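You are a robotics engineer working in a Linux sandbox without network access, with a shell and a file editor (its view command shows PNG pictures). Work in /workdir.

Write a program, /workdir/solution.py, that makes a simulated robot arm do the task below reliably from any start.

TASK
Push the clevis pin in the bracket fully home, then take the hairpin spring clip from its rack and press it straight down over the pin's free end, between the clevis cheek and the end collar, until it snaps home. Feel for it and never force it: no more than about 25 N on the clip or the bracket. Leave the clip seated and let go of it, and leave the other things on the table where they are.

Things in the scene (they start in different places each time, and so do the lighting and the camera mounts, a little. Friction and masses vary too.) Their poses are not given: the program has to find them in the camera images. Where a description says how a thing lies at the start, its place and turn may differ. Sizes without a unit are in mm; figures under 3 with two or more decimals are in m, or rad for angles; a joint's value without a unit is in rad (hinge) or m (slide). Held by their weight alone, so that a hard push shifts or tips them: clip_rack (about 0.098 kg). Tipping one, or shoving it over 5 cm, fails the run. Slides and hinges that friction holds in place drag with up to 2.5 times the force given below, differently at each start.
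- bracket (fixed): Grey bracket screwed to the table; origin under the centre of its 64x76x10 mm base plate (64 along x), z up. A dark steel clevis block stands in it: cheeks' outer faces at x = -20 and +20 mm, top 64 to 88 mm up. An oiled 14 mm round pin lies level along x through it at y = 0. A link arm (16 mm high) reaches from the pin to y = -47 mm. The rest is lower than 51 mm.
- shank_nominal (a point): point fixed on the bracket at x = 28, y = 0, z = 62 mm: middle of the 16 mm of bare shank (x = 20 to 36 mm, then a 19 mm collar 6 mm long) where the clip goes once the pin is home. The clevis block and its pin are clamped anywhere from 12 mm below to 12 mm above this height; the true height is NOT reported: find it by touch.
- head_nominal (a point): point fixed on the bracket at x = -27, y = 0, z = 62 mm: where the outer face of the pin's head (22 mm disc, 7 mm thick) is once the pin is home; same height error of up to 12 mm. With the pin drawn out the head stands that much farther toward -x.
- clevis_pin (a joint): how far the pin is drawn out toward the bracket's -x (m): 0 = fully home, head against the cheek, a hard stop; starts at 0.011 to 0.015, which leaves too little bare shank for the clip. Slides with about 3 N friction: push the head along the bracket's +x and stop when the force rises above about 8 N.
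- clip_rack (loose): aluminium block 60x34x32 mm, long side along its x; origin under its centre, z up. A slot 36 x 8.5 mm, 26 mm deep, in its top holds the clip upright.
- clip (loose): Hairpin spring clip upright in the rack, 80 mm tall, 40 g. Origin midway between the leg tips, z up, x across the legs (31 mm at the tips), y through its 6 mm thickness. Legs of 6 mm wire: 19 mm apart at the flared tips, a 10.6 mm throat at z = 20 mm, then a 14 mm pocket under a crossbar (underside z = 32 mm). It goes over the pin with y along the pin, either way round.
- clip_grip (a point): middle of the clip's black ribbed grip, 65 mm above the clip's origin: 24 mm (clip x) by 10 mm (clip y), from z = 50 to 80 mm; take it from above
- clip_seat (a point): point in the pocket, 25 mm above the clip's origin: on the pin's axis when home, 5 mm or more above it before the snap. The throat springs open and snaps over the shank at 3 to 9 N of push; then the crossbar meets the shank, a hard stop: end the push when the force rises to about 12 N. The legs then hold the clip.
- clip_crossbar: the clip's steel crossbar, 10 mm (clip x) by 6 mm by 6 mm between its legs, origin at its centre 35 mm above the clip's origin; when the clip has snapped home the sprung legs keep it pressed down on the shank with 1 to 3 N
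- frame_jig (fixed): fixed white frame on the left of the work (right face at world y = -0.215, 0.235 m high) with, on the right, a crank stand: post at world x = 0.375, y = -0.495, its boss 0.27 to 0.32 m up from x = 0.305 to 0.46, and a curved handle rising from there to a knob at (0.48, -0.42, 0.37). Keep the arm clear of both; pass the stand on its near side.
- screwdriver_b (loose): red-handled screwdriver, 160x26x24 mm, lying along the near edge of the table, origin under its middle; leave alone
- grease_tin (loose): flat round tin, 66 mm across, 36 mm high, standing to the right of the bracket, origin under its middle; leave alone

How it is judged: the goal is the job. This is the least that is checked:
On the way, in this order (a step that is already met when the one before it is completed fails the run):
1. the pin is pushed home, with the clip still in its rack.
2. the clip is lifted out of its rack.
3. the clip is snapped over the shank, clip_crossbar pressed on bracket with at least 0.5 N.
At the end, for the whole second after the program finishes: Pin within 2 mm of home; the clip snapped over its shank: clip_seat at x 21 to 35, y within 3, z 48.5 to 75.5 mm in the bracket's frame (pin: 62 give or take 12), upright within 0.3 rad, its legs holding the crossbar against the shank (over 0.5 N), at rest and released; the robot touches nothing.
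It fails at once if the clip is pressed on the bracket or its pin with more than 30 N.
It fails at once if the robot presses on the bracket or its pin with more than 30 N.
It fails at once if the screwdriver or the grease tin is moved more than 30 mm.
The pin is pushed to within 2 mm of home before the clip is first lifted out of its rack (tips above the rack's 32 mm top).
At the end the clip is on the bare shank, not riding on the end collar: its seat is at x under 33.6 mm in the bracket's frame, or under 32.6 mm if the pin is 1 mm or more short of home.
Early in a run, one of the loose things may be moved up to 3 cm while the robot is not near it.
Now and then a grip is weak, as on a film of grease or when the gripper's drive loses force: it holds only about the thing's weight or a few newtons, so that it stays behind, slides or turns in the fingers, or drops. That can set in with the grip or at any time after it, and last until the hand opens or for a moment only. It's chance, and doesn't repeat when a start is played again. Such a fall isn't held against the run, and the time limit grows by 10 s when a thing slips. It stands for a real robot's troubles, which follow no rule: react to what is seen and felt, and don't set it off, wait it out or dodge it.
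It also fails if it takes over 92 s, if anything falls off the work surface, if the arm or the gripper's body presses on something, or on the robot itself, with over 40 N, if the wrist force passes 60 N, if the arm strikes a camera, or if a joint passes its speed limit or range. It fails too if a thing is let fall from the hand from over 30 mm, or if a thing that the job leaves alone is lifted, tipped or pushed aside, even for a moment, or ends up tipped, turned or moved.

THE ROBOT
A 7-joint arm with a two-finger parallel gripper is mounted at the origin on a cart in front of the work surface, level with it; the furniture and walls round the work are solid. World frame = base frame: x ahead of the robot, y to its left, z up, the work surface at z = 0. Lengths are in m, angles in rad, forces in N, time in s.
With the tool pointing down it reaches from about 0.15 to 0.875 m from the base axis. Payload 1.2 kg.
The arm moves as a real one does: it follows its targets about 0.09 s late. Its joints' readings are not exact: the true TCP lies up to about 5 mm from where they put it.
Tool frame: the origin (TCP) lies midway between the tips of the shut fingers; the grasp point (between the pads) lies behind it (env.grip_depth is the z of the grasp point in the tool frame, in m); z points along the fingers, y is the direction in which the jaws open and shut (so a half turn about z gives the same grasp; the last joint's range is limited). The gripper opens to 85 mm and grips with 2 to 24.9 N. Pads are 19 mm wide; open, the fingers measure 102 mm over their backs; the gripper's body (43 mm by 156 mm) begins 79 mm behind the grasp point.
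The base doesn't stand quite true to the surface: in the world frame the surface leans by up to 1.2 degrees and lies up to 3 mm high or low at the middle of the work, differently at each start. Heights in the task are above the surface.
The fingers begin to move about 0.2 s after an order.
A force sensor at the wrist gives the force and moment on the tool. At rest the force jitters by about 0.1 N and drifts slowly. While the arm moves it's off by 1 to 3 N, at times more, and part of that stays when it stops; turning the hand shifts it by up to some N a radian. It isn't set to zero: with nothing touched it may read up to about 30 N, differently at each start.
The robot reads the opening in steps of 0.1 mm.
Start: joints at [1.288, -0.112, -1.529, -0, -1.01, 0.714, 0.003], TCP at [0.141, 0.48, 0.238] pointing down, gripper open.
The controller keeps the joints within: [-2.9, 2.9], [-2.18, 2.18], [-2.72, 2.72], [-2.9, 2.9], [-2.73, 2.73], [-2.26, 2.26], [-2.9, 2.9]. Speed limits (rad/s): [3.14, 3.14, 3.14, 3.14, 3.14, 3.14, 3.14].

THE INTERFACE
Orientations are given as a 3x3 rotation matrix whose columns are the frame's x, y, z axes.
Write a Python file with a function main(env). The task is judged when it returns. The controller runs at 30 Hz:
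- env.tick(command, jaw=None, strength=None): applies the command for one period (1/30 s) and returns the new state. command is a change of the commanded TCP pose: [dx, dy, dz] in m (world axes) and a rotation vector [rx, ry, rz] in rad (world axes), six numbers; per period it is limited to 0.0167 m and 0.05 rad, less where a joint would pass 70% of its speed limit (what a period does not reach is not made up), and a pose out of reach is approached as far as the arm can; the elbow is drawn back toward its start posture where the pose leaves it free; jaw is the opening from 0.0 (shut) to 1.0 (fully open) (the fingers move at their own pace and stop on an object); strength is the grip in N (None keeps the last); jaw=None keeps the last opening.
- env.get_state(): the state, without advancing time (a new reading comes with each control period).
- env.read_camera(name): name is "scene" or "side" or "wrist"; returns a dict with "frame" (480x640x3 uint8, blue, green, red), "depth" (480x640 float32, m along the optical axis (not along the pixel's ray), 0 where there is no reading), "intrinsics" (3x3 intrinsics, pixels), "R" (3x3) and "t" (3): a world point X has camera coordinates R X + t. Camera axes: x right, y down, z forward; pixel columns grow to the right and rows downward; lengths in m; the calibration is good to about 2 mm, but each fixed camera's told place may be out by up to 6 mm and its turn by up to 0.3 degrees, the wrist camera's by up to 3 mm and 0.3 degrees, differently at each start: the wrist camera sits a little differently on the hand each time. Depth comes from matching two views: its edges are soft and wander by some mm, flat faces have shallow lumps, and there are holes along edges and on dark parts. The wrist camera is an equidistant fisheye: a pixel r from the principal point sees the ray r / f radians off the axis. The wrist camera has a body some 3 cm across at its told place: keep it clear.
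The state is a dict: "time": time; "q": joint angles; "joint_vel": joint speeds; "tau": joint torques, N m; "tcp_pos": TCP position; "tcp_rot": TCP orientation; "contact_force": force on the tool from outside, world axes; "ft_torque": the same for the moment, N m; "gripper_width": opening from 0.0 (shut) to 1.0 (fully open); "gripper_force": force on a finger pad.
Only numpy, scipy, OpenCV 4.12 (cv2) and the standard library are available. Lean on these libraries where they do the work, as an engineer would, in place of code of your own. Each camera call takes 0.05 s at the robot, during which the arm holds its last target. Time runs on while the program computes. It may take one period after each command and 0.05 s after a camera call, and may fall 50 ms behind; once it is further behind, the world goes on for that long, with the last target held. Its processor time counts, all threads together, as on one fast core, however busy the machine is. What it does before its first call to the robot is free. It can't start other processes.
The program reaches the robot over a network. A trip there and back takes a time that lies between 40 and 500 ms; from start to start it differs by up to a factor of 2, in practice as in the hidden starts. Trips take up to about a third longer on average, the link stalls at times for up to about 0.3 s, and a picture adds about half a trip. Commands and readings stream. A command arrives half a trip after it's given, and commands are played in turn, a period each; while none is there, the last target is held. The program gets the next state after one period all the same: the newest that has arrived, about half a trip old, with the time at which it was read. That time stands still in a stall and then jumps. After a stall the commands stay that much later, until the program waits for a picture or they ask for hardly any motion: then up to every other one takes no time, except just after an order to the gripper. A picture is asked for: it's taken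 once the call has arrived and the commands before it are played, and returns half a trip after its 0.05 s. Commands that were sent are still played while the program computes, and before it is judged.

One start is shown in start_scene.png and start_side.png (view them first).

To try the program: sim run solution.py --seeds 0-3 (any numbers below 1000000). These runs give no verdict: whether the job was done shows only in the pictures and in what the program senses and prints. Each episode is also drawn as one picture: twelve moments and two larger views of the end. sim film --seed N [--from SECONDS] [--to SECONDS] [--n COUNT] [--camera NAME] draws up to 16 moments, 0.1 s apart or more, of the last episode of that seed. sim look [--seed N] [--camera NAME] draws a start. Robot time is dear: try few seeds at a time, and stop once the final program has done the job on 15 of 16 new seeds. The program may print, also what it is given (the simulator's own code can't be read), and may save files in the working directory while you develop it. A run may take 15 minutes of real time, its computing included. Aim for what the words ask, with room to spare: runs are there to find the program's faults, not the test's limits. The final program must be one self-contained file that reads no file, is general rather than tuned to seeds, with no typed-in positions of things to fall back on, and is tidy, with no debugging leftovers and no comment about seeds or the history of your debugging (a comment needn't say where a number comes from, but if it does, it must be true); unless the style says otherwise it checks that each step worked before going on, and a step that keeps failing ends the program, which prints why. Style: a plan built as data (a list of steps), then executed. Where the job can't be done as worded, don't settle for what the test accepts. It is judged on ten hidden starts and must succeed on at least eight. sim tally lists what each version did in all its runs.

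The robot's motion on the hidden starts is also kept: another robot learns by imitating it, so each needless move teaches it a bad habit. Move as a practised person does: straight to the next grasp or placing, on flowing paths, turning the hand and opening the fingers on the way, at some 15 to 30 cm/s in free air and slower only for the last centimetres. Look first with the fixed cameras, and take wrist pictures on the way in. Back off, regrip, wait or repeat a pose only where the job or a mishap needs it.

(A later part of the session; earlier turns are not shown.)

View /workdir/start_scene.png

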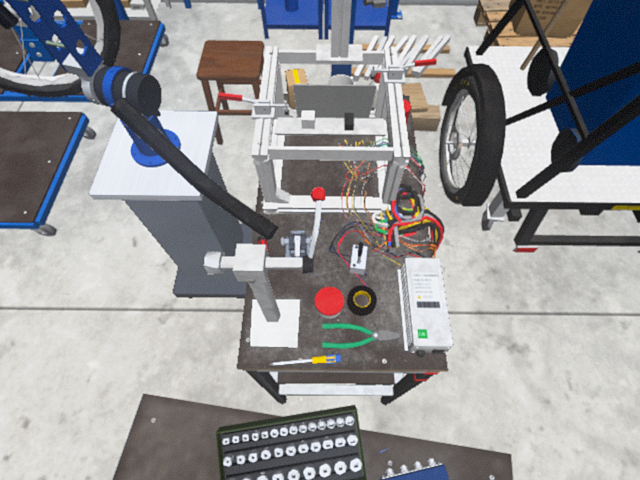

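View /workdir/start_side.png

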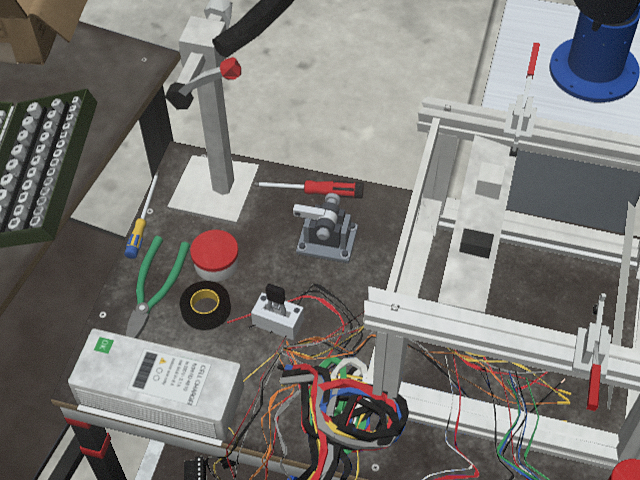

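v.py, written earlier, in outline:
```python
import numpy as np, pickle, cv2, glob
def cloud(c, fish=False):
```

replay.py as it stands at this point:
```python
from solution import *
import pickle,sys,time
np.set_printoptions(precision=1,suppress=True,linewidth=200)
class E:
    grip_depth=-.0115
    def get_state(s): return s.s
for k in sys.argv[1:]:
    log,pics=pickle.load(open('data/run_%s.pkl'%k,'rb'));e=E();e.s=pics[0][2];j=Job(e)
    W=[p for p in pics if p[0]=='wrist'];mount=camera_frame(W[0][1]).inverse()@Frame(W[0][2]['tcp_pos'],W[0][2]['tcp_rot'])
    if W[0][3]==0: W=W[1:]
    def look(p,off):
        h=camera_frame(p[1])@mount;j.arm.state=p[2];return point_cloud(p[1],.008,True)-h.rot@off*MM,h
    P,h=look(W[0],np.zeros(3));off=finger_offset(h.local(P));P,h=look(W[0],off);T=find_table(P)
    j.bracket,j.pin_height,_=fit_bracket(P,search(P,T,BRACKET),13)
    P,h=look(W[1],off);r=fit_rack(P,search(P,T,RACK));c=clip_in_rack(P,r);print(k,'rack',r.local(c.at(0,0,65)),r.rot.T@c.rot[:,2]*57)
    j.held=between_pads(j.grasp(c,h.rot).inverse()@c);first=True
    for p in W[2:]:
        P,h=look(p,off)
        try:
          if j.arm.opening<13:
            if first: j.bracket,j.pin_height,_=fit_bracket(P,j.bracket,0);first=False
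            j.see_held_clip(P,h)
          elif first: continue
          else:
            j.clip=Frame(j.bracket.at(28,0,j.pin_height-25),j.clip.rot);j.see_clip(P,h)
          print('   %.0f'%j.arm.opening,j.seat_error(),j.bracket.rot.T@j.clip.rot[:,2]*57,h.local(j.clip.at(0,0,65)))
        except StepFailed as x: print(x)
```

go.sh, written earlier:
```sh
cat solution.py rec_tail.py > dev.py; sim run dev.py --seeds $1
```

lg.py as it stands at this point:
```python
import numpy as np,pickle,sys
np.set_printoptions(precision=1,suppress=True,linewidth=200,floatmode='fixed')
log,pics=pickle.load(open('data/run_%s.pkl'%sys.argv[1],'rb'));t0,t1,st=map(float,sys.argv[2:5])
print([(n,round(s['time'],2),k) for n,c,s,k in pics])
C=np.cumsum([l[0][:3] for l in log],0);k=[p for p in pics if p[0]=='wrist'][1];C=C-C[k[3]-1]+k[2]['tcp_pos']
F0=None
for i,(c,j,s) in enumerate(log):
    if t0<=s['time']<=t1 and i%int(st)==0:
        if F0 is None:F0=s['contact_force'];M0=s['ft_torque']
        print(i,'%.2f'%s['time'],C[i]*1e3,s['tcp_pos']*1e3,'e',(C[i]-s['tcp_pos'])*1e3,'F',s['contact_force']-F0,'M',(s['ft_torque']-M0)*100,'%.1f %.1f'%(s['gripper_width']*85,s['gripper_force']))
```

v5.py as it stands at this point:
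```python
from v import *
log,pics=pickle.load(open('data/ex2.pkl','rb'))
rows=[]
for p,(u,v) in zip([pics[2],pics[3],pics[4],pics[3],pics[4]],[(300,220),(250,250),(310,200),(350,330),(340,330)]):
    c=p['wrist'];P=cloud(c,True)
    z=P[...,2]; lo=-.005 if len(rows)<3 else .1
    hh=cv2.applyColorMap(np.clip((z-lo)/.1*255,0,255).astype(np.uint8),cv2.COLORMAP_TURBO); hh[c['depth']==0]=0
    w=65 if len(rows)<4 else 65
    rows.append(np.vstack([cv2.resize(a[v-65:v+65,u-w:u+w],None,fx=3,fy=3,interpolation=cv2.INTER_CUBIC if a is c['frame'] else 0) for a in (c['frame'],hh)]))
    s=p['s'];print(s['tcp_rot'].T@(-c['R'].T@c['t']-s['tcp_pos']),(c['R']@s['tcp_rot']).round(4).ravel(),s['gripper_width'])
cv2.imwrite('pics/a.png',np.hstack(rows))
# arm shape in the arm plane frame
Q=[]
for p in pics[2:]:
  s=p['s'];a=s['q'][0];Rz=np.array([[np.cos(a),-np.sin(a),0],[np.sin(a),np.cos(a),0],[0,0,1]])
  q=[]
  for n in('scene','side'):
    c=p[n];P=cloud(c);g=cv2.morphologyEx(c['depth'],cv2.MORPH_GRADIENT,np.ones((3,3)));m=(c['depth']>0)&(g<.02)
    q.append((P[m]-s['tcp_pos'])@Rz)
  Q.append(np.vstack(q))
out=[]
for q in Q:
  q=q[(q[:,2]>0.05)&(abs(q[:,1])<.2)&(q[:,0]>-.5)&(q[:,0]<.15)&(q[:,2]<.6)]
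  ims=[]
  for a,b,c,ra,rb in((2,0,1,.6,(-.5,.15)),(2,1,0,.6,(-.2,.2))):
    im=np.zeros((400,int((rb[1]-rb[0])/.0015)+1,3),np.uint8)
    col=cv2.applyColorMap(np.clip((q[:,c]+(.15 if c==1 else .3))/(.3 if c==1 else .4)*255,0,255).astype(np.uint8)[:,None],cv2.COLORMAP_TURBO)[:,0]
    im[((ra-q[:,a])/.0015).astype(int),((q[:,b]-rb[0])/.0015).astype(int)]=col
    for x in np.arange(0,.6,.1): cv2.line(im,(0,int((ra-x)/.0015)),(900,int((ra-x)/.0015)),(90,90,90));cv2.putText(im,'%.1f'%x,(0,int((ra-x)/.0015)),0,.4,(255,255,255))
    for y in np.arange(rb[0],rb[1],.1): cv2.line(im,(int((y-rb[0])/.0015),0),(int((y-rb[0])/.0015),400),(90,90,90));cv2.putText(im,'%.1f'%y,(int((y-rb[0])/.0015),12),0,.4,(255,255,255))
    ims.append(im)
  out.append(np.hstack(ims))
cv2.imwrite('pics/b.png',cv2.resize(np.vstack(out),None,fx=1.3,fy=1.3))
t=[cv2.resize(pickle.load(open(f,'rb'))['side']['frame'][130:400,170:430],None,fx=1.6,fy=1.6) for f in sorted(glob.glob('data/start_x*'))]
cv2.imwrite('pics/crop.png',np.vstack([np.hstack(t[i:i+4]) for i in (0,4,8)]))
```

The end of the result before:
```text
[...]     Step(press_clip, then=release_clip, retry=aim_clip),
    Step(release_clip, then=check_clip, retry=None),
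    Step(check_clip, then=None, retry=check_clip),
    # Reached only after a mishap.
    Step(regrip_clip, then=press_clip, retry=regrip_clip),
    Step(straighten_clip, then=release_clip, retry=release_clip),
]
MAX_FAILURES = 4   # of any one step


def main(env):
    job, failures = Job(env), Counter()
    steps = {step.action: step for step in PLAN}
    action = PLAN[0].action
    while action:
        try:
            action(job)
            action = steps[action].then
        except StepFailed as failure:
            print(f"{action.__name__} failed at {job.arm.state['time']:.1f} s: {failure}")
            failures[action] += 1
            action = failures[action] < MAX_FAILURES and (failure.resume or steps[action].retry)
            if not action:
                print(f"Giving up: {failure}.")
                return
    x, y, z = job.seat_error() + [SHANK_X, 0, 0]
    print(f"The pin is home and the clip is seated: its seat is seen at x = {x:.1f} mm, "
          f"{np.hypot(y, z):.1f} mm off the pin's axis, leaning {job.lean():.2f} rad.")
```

```bash
cd /workdir; grep -n "DBG" solution.py; awk 'length>120' solution.py; sim run solution.py --seeds 100-107 | tee out1.txt
```

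```text
seed 100: ran (20.53 s, 0.24 s of it while the program computed)
  peaks (forces smoothed over 0.04 s; joint_speed as a share of its limit): {'wrist_N': 12.9, 'joint_speed': 0.42}
  printed:
    The pin is home and the clip is seated: its seat is seen at x = 27.1 mm, 0.7 mm off the pin's axis, leaning 0.01 rad.
seed 101: ran (21.97 s, 0.23 s of it while the program computed)
  peaks (forces smoothed over 0.04 s; joint_speed as a share of its limit): {'wrist_N': 15.48, 'joint_speed': 0.42}
  printed:
    The pin is home and the clip is seated: its seat is seen at x = 29.3 mm, 0.8 mm off the pin's axis, leaning 0.02 rad.
seed 102: ran (20.27 s, 0.23 s of it while the program computed)
  peaks (forces smoothed over 0.04 s; joint_speed as a share of its limit): {'wrist_N': 12.81, 'joint_speed': 0.42}
  printed:
    The pin is home and the clip is seated: its seat is seen at x = 28.1 mm, 0.7 mm off the pin's axis, leaning 0.01 rad.
seed 103: ran (20.21 s, 0.21 s of it while the program computed)
  peaks (forces smoothed over 0.04 s; joint_speed as a share of its limit): {'wrist_N': 12.47, 'joint_speed': 0.42}
  printed:
    The pin is home and the clip is seated: its seat is seen at x = 29.3 mm, 0.9 mm off the pin's axis, leaning 0.01 rad.
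seed 104: ran (20.07 s, 0.17 s of it while the program computed)
  peaks (forces smoothed over 0.04 s; joint_speed as a share of its limit): {'wrist_N': 13.15, 'joint_speed': 0.43}
  printed:
    The pin is home and the clip is seated: its seat is seen at x = 30.1 mm, 0.6 mm off the pin's axis, leaning 0.02 rad.
seed 105: ran (21.04 s, 0.19 s of it while the program computed)
  peaks (forces smoothed over 0.04 s; joint_speed as a share of its limit): {'wrist_N': 13.49, 'joint_speed': 0.42}
  printed:
    The pin is home and the clip is seated: its seat is seen at x = 32.6 mm, 1.7 mm off the pin's axis, leaning 0.08 rad.
seed 106: ran (5.31 s)
  peaks (forces smoothed over 0.04 s; joint_speed as a share of its limit): {'wrist_N': 0.24, 'joint_speed': 0.01}
  printed:
    survey failed at 0.0 s: the rack is not to be seen
    survey failed at 0.0 s: the rack is not to be seen
    survey failed at 0.0 s: the rack is not to be seen
    survey failed at 0.0 s: the rack is not to be seen
    Giving up: the rack is not to be seen.
seed 107: ran (20.4 s, 0.21 s of it while the program computed)
  peaks (forces smoothed over 0.04 s; joint_speed as a share of its limit): {'wrist_N': 12.89, 'joint_speed': 0.42}
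  printed:
    The pin is home and the clip is seated: its seat is seen at x = 28.2 mm, 0.8 mm off the pin's axis, leaning 0.03 rad.
seed 100 drawn, picture: /workdir/pics/film_53_100.png
seed 101 drawn, picture: /workdir/pics/film_53_101.png
seed 102 drawn, picture: /workdir/pics/film_53_102.png
seed 103 drawn, picture: /workdir/pics/film_53_103.png
seed 104 drawn, picture: /workdir/pics/film_53_104.png
seed 105 drawn, picture: /workdir/pics/film_53_105.png
seed 107 drawn, picture: /workdir/pics/film_53_107.png
8 run
```

```bash
cd /workdir; sh go.sh 105,106 | tee out.txt; python3 - <<'E'
import re,pickle,cv2,numpy as np
from v import *
a,b=re.findall(r'id (\d+)',open('out.txt').read())
log,pics=pickle.load(open('data/run_%s.pkl'%b,'rb'))
pickle.dump({'side':pics[0][1],'scene':pics[1][1]},open('data/start_y_%s.pkl'%b,'wb'))
o=[]
for c,sl,f in((pics[0][1],np.s_[130:400,170:430],2),(pics[1][1],np.s_[190:325,270:400],4)):
    P=cloud(c); hh=cv2.applyColorMap(np.clip((P[...,2]+.01)/.13*255,0,255).astype(np.uint8),cv2.COLORMAP_TURBO); hh[c['depth']==0]=0
    o+=[cv2.resize(x[sl],None,fx=f,fy=f,interpolation=cv2.INTER_CUBIC) for x in(c['frame'],hh)]
cv2.imwrite('pics/b.png',np.hstack(o))
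E
k=$(grep ' id ' out.txt | head -1 | awk '{print $2}'); python3 replay.py $k; python3 lg.py $k 13.5 20 3
```

View /workdir/pics/b.png

View /workdir/pics/film_53_105.png

```text
seed 105: ran (21.14 s, 0.37 s of it while the program computed)
  peaks (forces smoothed over 0.04 s; joint_speed as a share of its limit): {'wrist_N': 13.29, 'joint_speed': 0.43}
  printed:
    id 7160
    The pin is home and the clip is seated: its seat is seen at x = 33.0 mm, 1.3 mm off the pin's axis, leaning 0.07 rad.
seed 106: ran (5.36 s, 0.23 s of it while the program computed)
  peaks (forces smoothed over 0.04 s; joint_speed as a share of its limit): {'wrist_N': 0.24, 'joint_speed': 0.01}
  printed:
    id 1631
    survey failed at 0.0 s: the rack is not to be seen
    survey failed at 0.0 s: the rack is not to be seen
    survey failed at 0.0 s: the rack is not to be seen
    survey failed at 0.0 s: the rack is not to be seen
    Giving up: the rack is not to be seen.
seed 105 drawn, picture: /workdir/pics/film_55_105.png
2 run
7160 rack [-0.2 -0.9 70.4] [ 0.  0. 57.]
   10 [ 1.7  4.7 45.3] [-0.   0.3 57. ] [  1.2   0.1 -11. ]
   32 [ 5.  -1.3 -0.2] [-3.3  1.5 56.9] [ 1.1  3.  37.6]
[('side', 0.25, 0), ('scene', 0.61, 0), ('wrist', 0.93, 0), ('wrist', 6.18, 144), ('wrist', 10.81, 269), ('wrist', 14.51, 367), ('wrist', 19.68, 508)]
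348 13.57 [ 581.2 -300.1  131.5] [ 510.8 -283.4  124.6] e [ 70.4 -16.7   6.9] F [0.0 0.0 0.0] M [0.0 0.0 0.0] 9.9 24.9
351 13.67 [ 602.5 -305.3  131.4] [ 526.4 -287.3  132.9] e [ 76.1 -18.0  -1.4] F [ 0.3 -1.7 -0.6] M [ 2.1 -0.7 -2.2] 9.9 24.9
354 13.75 [ 621.2 -309.8  130.2] [ 543.1 -291.3  134.6] e [ 78.1 -18.5  -4.4] F [ 2.0 -1.5 -2.1] M [ 2.7  0.5 -1.3] 9.9 24.9
357 13.87 [ 630.4 -312.1  125.8] [ 567.3 -297.1  134.0] e [ 63.1 -15.0  -8.3] F [ 0.2 -1.6 -1.5] M [ 4.4  1.9 -2.5] 9.9 24.9
360 13.97 [ 631.6 -312.4  122.1] [ 590.3 -302.7  133.9] e [ 41.3  -9.7 -11.8] F [ 0.9 -1.2 -2.1] M [ 5.2  4.0 -3.8] 9.9 24.9
363 14.07 [ 631.6 -312.4  121.5] [ 609.9 -307.6  133.5] e [ 21.7  -4.8 -12.1] F [ 0.3 -1.0 -1.5] M [ 6.9  6.0 -5.5] 9.9 24.9
366 14.17 [ 631.6 -312.4  121.5] [ 626.9 -311.7  131.1] e [ 4.7 -0.7 -9.6] F [ 1.5 -1.5 -1.6] M [ 6.2  1.8 -6.7] 9.9 24.9
369 14.71 [ 631.5 -312.4  120.7] [ 632.7 -311.8  121.3] e [-1.1 -0.6 -0.6] F [ 0.7 -0.7 -1.5] M [ 7.9  8.2 -7.6] 9.9 24.9
372 14.79 [ 631.3 -312.9  116.6] [ 631.9 -313.4  121.1] e [-0.7  0.6 -4.5] F [ 1.1 -0.6 -1.7] M [ 6.8  8.6 -6.8] 9.9 24.9
375 14.91 [ 630.8 -313.6  110.0] [ 630.6 -316.2  120.9] e [  0.2   2.6 -11.0] F [ 0.4 -1.9 -1.8] M [ 2.6 10.7 -7.7] 9.9 24.9
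378 15.02 [ 630.4 -314.1  104.8] [ 631.4 -315.8  120.6] e [ -1.0   1.7 -15.8] F [ 1.0 -0.7 -1.7] M [ 7.4  9.3 -8.0] 9.9 24.9
381 15.12 [ 630.3 -314.3  103.2] [ 632.5 -316.2  118.7] e [ -2.2   1.9 -15.5] F [ 0.9 -1.0 -1.3] M [ 7.5  8.5 -7.7] 9.9 24.9
384 15.22 [ 630.4 -314.3  107.8] [ 633.2 -317.0  111.8] e [-2.8  2.7 -3.9] F [ 1.5 -0.8 -1.3] M [ 7.1  4.4 -7.9] 9.9 24.9
387 15.29 [ 630.4 -314.3  105.9] [ 631.7 -316.5  106.5] e [-1.3  2.2 -0.6] F [ 0.9 -0.8 -1.3] M [ 8.3  8.8 -8.8] 9.9 24.9
390 15.42 [ 630.3 -314.3  104.0] [ 630.0 -315.0  103.0] e [0.3 0.7 1.1] F [ 0.5 -0.7 -2.1] M [ 9.2 10.9 -7.2] 9.9 24.9
393 15.50 [ 630.3 -314.3  102.1] [ 630.8 -314.8  103.2] e [-0.5  0.6 -1.0] F [ 1.0 -0.9 -1.8] M [ 8.3  8.4 -7.6] 9.9 24.9
396 15.60 [ 630.3 -314.3  100.2] [ 631.5 -314.7  103.3] e [-1.2  0.4 -3.1] F [ 1.3 -1.1 -1.4] M [ 7.6  7.0 -7.8] 9.9 24.9
399 15.70 [ 630.2 -314.3   98.3] [ 630.5 -314.0  103.3] e [-0.3 -0.3 -5.0] F [ 0.9 -0.9 -1.5] M [ 8.7  8.1 -7.7] 9.9 24.9
402 15.82 [ 630.2 -314.3   96.4] [ 631.6 -314.4  102.9] e [-1.4  0.1 -6.4] F [ 0.6 -1.3 -1.3] M [ 8.0  8.0 -7.3] 9.9 24.9
405 15.91 [ 630.2 -314.3   94.5] [ 632.5 -314.8  101.6] e [-2.3  0.6 -7.1] F [ 0.8 -0.9 -1.9] M [ 8.2  8.3 -6.8] 9.9 24.9
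408 16.00 [ 630.2 -314.3   92.6] [ 632.3 -314.8   99.9] e [-2.1  0.5 -7.3] F [ 0.5 -0.7 -1.4] M [ 8.6  8.1 -7.6] 9.9 24.9
411 16.11 [ 630.1 -314.3   90.7] [ 631.8 -314.5   97.2] e [-1.7  0.2 -6.5] F [ 0.7 -0.9 -1.8] M [ 8.6  8.7 -8.8] 9.9 24.9
414 16.21 [ 630.1 -314.3   88.8] [ 631.5 -314.4   94.8] e [-1.4  0.1 -5.9] F [ 0.7 -1.0 -1.5] M [ 9.0  7.8 -7.9] 9.9 24.9
417 16.31 [ 630.1 -314.3   86.9] [ 631.4 -314.3   92.5] e [-1.3  0.0 -5.6] F [ 0.6 -0.7 -2.1] M [ 8.4  8.5 -8.3] 9.9 24.9
420 16.41 [ 630.0 -314.3   85.0] [ 631.8 -314.6   90.5] e [-1.7  0.3 -5.4] F [ 1.0 -1.1 -1.6] M [ 1.9  6.8 -8.3] 9.9 24.9
423 16.51 [ 630.0 -314.3   83.1] [ 631.7 -314.7   88.7] e [-1.7  0.4 -5.6] F [ 0.7 -1.5 -1.1] M [-5.7  9.1 -7.8] 9.9 24.9
426 16.62 [ 630.0 -314.3   81.2] [ 631.9 -314.7   87.2] e [-1.9  0.5 -6.0] F [ 0.7 -1.2 -0.2] M [-2.7  9.3 -7.9] 9.9 24.9
429 16.71 [ 630.0 -314.3   79.3] [ 632.1 -314.8   86.0] e [-2.1  0.5 -6.7] F [ 0.7 -0.8  1.5] M [ 0.5 11.0 -7.8] 9.9 24.9
432 16.80 [ 629.9 -314.3   78.5] [ 632.3 -314.8   84.9] e [-2.4  0.5 -6.4] F [ 1.0 -0.7  3.2] M [ 6.7 10.2 -8.0] 9.9 24.9
435 16.91 [ 629.9 -314.3   77.7] [ 632.4 -314.8   82.8] e [-2.5  0.5 -5.0] F [ 1.3 -0.9  2.2] M [ 6.0  4.0 -7.5] 9.9 24.9
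438 17.01 [ 629.9 -314.3   76.9] [ 630.6 -314.7   77.9] e [-0.7  0.5 -0.9] F [ 1.5 -1.5 -2.9] M [-16.8  -3.7  -7.0] 9.9 24.9
441 17.11 [ 629.9 -314.3   76.1] [ 629.5 -314.9   76.9] e [ 0.4  0.6 -0.7] F [ 0.6 -1.6  1.1] M [-6.2 15.2 -7.9] 9.9 24.9
444 17.22 [ 629.9 -314.3   75.3] [ 629.5 -314.9   76.9] e [ 0.4  0.6 -1.5] F [ 0.8 -1.5  1.0] M [-5.5 16.0 -8.0] 9.9 24.9
447 17.31 [ 629.9 -314.3   74.5] [ 629.5 -314.9   76.8] e [ 0.4  0.6 -2.3] F [ 0.4 -1.4  1.9] M [-2.8 20.7 -7.8] 9.9 24.9
450 17.41 [ 629.9 -314.3   73.7] [ 629.9 -314.9   76.7] e [-0.1  0.6 -3.0] F [-0.0 -1.1  3.5] M [ 1.9 29.7 -7.8] 9.9 24.9
453 17.49 [ 629.9 -314.3   72.9] [ 630.7 -314.9   76.7] e [-0.8  0.6 -3.7] F [-0.1 -0.9  4.7] M [ 3.2 31.6 -7.2] 9.9 24.9
456 17.61 [ 629.8 -314.3   72.1] [ 631.1 -314.9   76.6] e [-1.2  0.6 -4.5] F [-0.2 -1.0  5.9] M [ 6.6 35.1 -7.3] 9.9 24.9
459 17.70 [ 629.8 -314.3   71.3] [ 631.4 -314.9   76.6] e [-1.6  0.6 -5.2] F [-0.6 -0.7  6.7] M [ 8.2 37.7 -7.3] 9.9 24.9
462 17.80 [ 629.8 -314.3   70.5] [ 632.0 -314.8   76.5] e [-2.2  0.6 -6.0] F [-0.6 -0.9  8.0] M [ 9.2 37.9 -7.4] 9.9 24.9
465 17.84 [ 629.9 -314.3   76.8] [ 632.1 -314.8   76.5] e [-2.1  0.6  0.3] F [-0.7 -0.8  8.5] M [11.4 40.6 -7.0] 9.9 24.9
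468 18.01 [ 629.9 -314.3   77.6] [ 632.4 -314.9   76.4] e [-2.5  0.6  1.2] F [-1.1 -0.7  9.9] M [15.0 45.1 -7.2] 9.9 24.9
471 18.11 [ 629.9 -314.3   77.6] [ 633.3 -314.8   76.4] e [-3.4  0.5  1.2] F [-0.7 -0.8 10.1] M [10.8 40.8 -7.2] 9.9 24.9
474 18.19 [ 629.9 -314.3   77.6] [ 633.3 -314.8   76.4] e [-3.4  0.5  1.2] F [-0.0 -1.3  8.4] M [ 1.6 23.5 -7.7] 9.9 24.9
477 18.31 [ 629.9 -314.3   77.6] [ 633.3 -314.8   76.5] e [-3.4  0.5  1.1] F [ 0.5 -1.5  6.9] M [-3.2 13.0 -7.6] 9.9 24.9
480 18.39 [ 629.9 -314.3   77.6] [ 633.3 -314.8   76.5] e [-3.4  0.5  1.1] F [ 0.5 -1.4  6.9] M [-3.5 13.8 -7.4] 9.9 24.9
483 18.50 [ 629.9 -314.3   77.6] [ 629.9 -311.1   74.3] e [ 0.1 -3.2  3.3] F [ 0.1 -0.3 -1.4] M [13.4 15.3 -7.9] 19.0 0.0
486 18.61 [ 629.9 -314.3   78.0] [ 631.7 -311.9   74.4] e [-1.8 -2.4  3.6] F [ 1.1 -0.9 -1.0] M [ 8.4  8.8 -8.4] 30.0 0.0
489 18.71 [ 630.0 -314.3   82.6] [ 630.0 -311.8   74.4] e [ 0.0 -2.5  8.2] F [ 0.6 -0.7 -0.9] M [10.3 11.2 -8.5] 31.8 0.0
492 18.81 [ 630.1 -314.3   94.0] [ 631.1 -313.5   74.4] e [-1.0 -0.8 19.6] F [ 0.9 -0.8 -1.1] M [ 6.7  5.8 -7.1] 32.0 0.0
495 18.91 [ 630.2 -314.2  107.9] [ 630.1 -313.8   74.3] e [ 0.1 -0.4 33.5] F [ 0.7 -0.7 -1.3] M [ 6.9  8.8 -7.2] 32.0 0.0
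498 19.01 [ 630.4 -314.2  119.7] [ 629.6 -313.2   76.1] e [ 0.8 -1.0 43.5] F [ 0.7 -0.8 -2.2] M [ 7.8  7.9 -7.7] 32.0 0.0
501 19.10 [ 630.4 -314.2  125.0] [ 629.3 -313.6   84.2] e [ 1.1 -0.6 40.8] F [ 1.3 -1.5 -2.6] M [ 6.3  9.1 -7.4] 32.0 0.0
504 19.21 [ 630.4 -314.2  125.6] [ 630.9 -314.2  100.9] e [-0.5  0.0 24.7] F [ 0.6 -1.4 -1.7] M [ 7.2  8.6 -8.0] 32.0 0.0
507 19.30 [ 630.4 -314.2  125.6] [ 631.8 -314.9  114.7] e [-1.3  0.7 10.9] F [ 1.4 -1.0 -1.0] M [ 7.0  9.7 -8.2] 32.0 0.0
```

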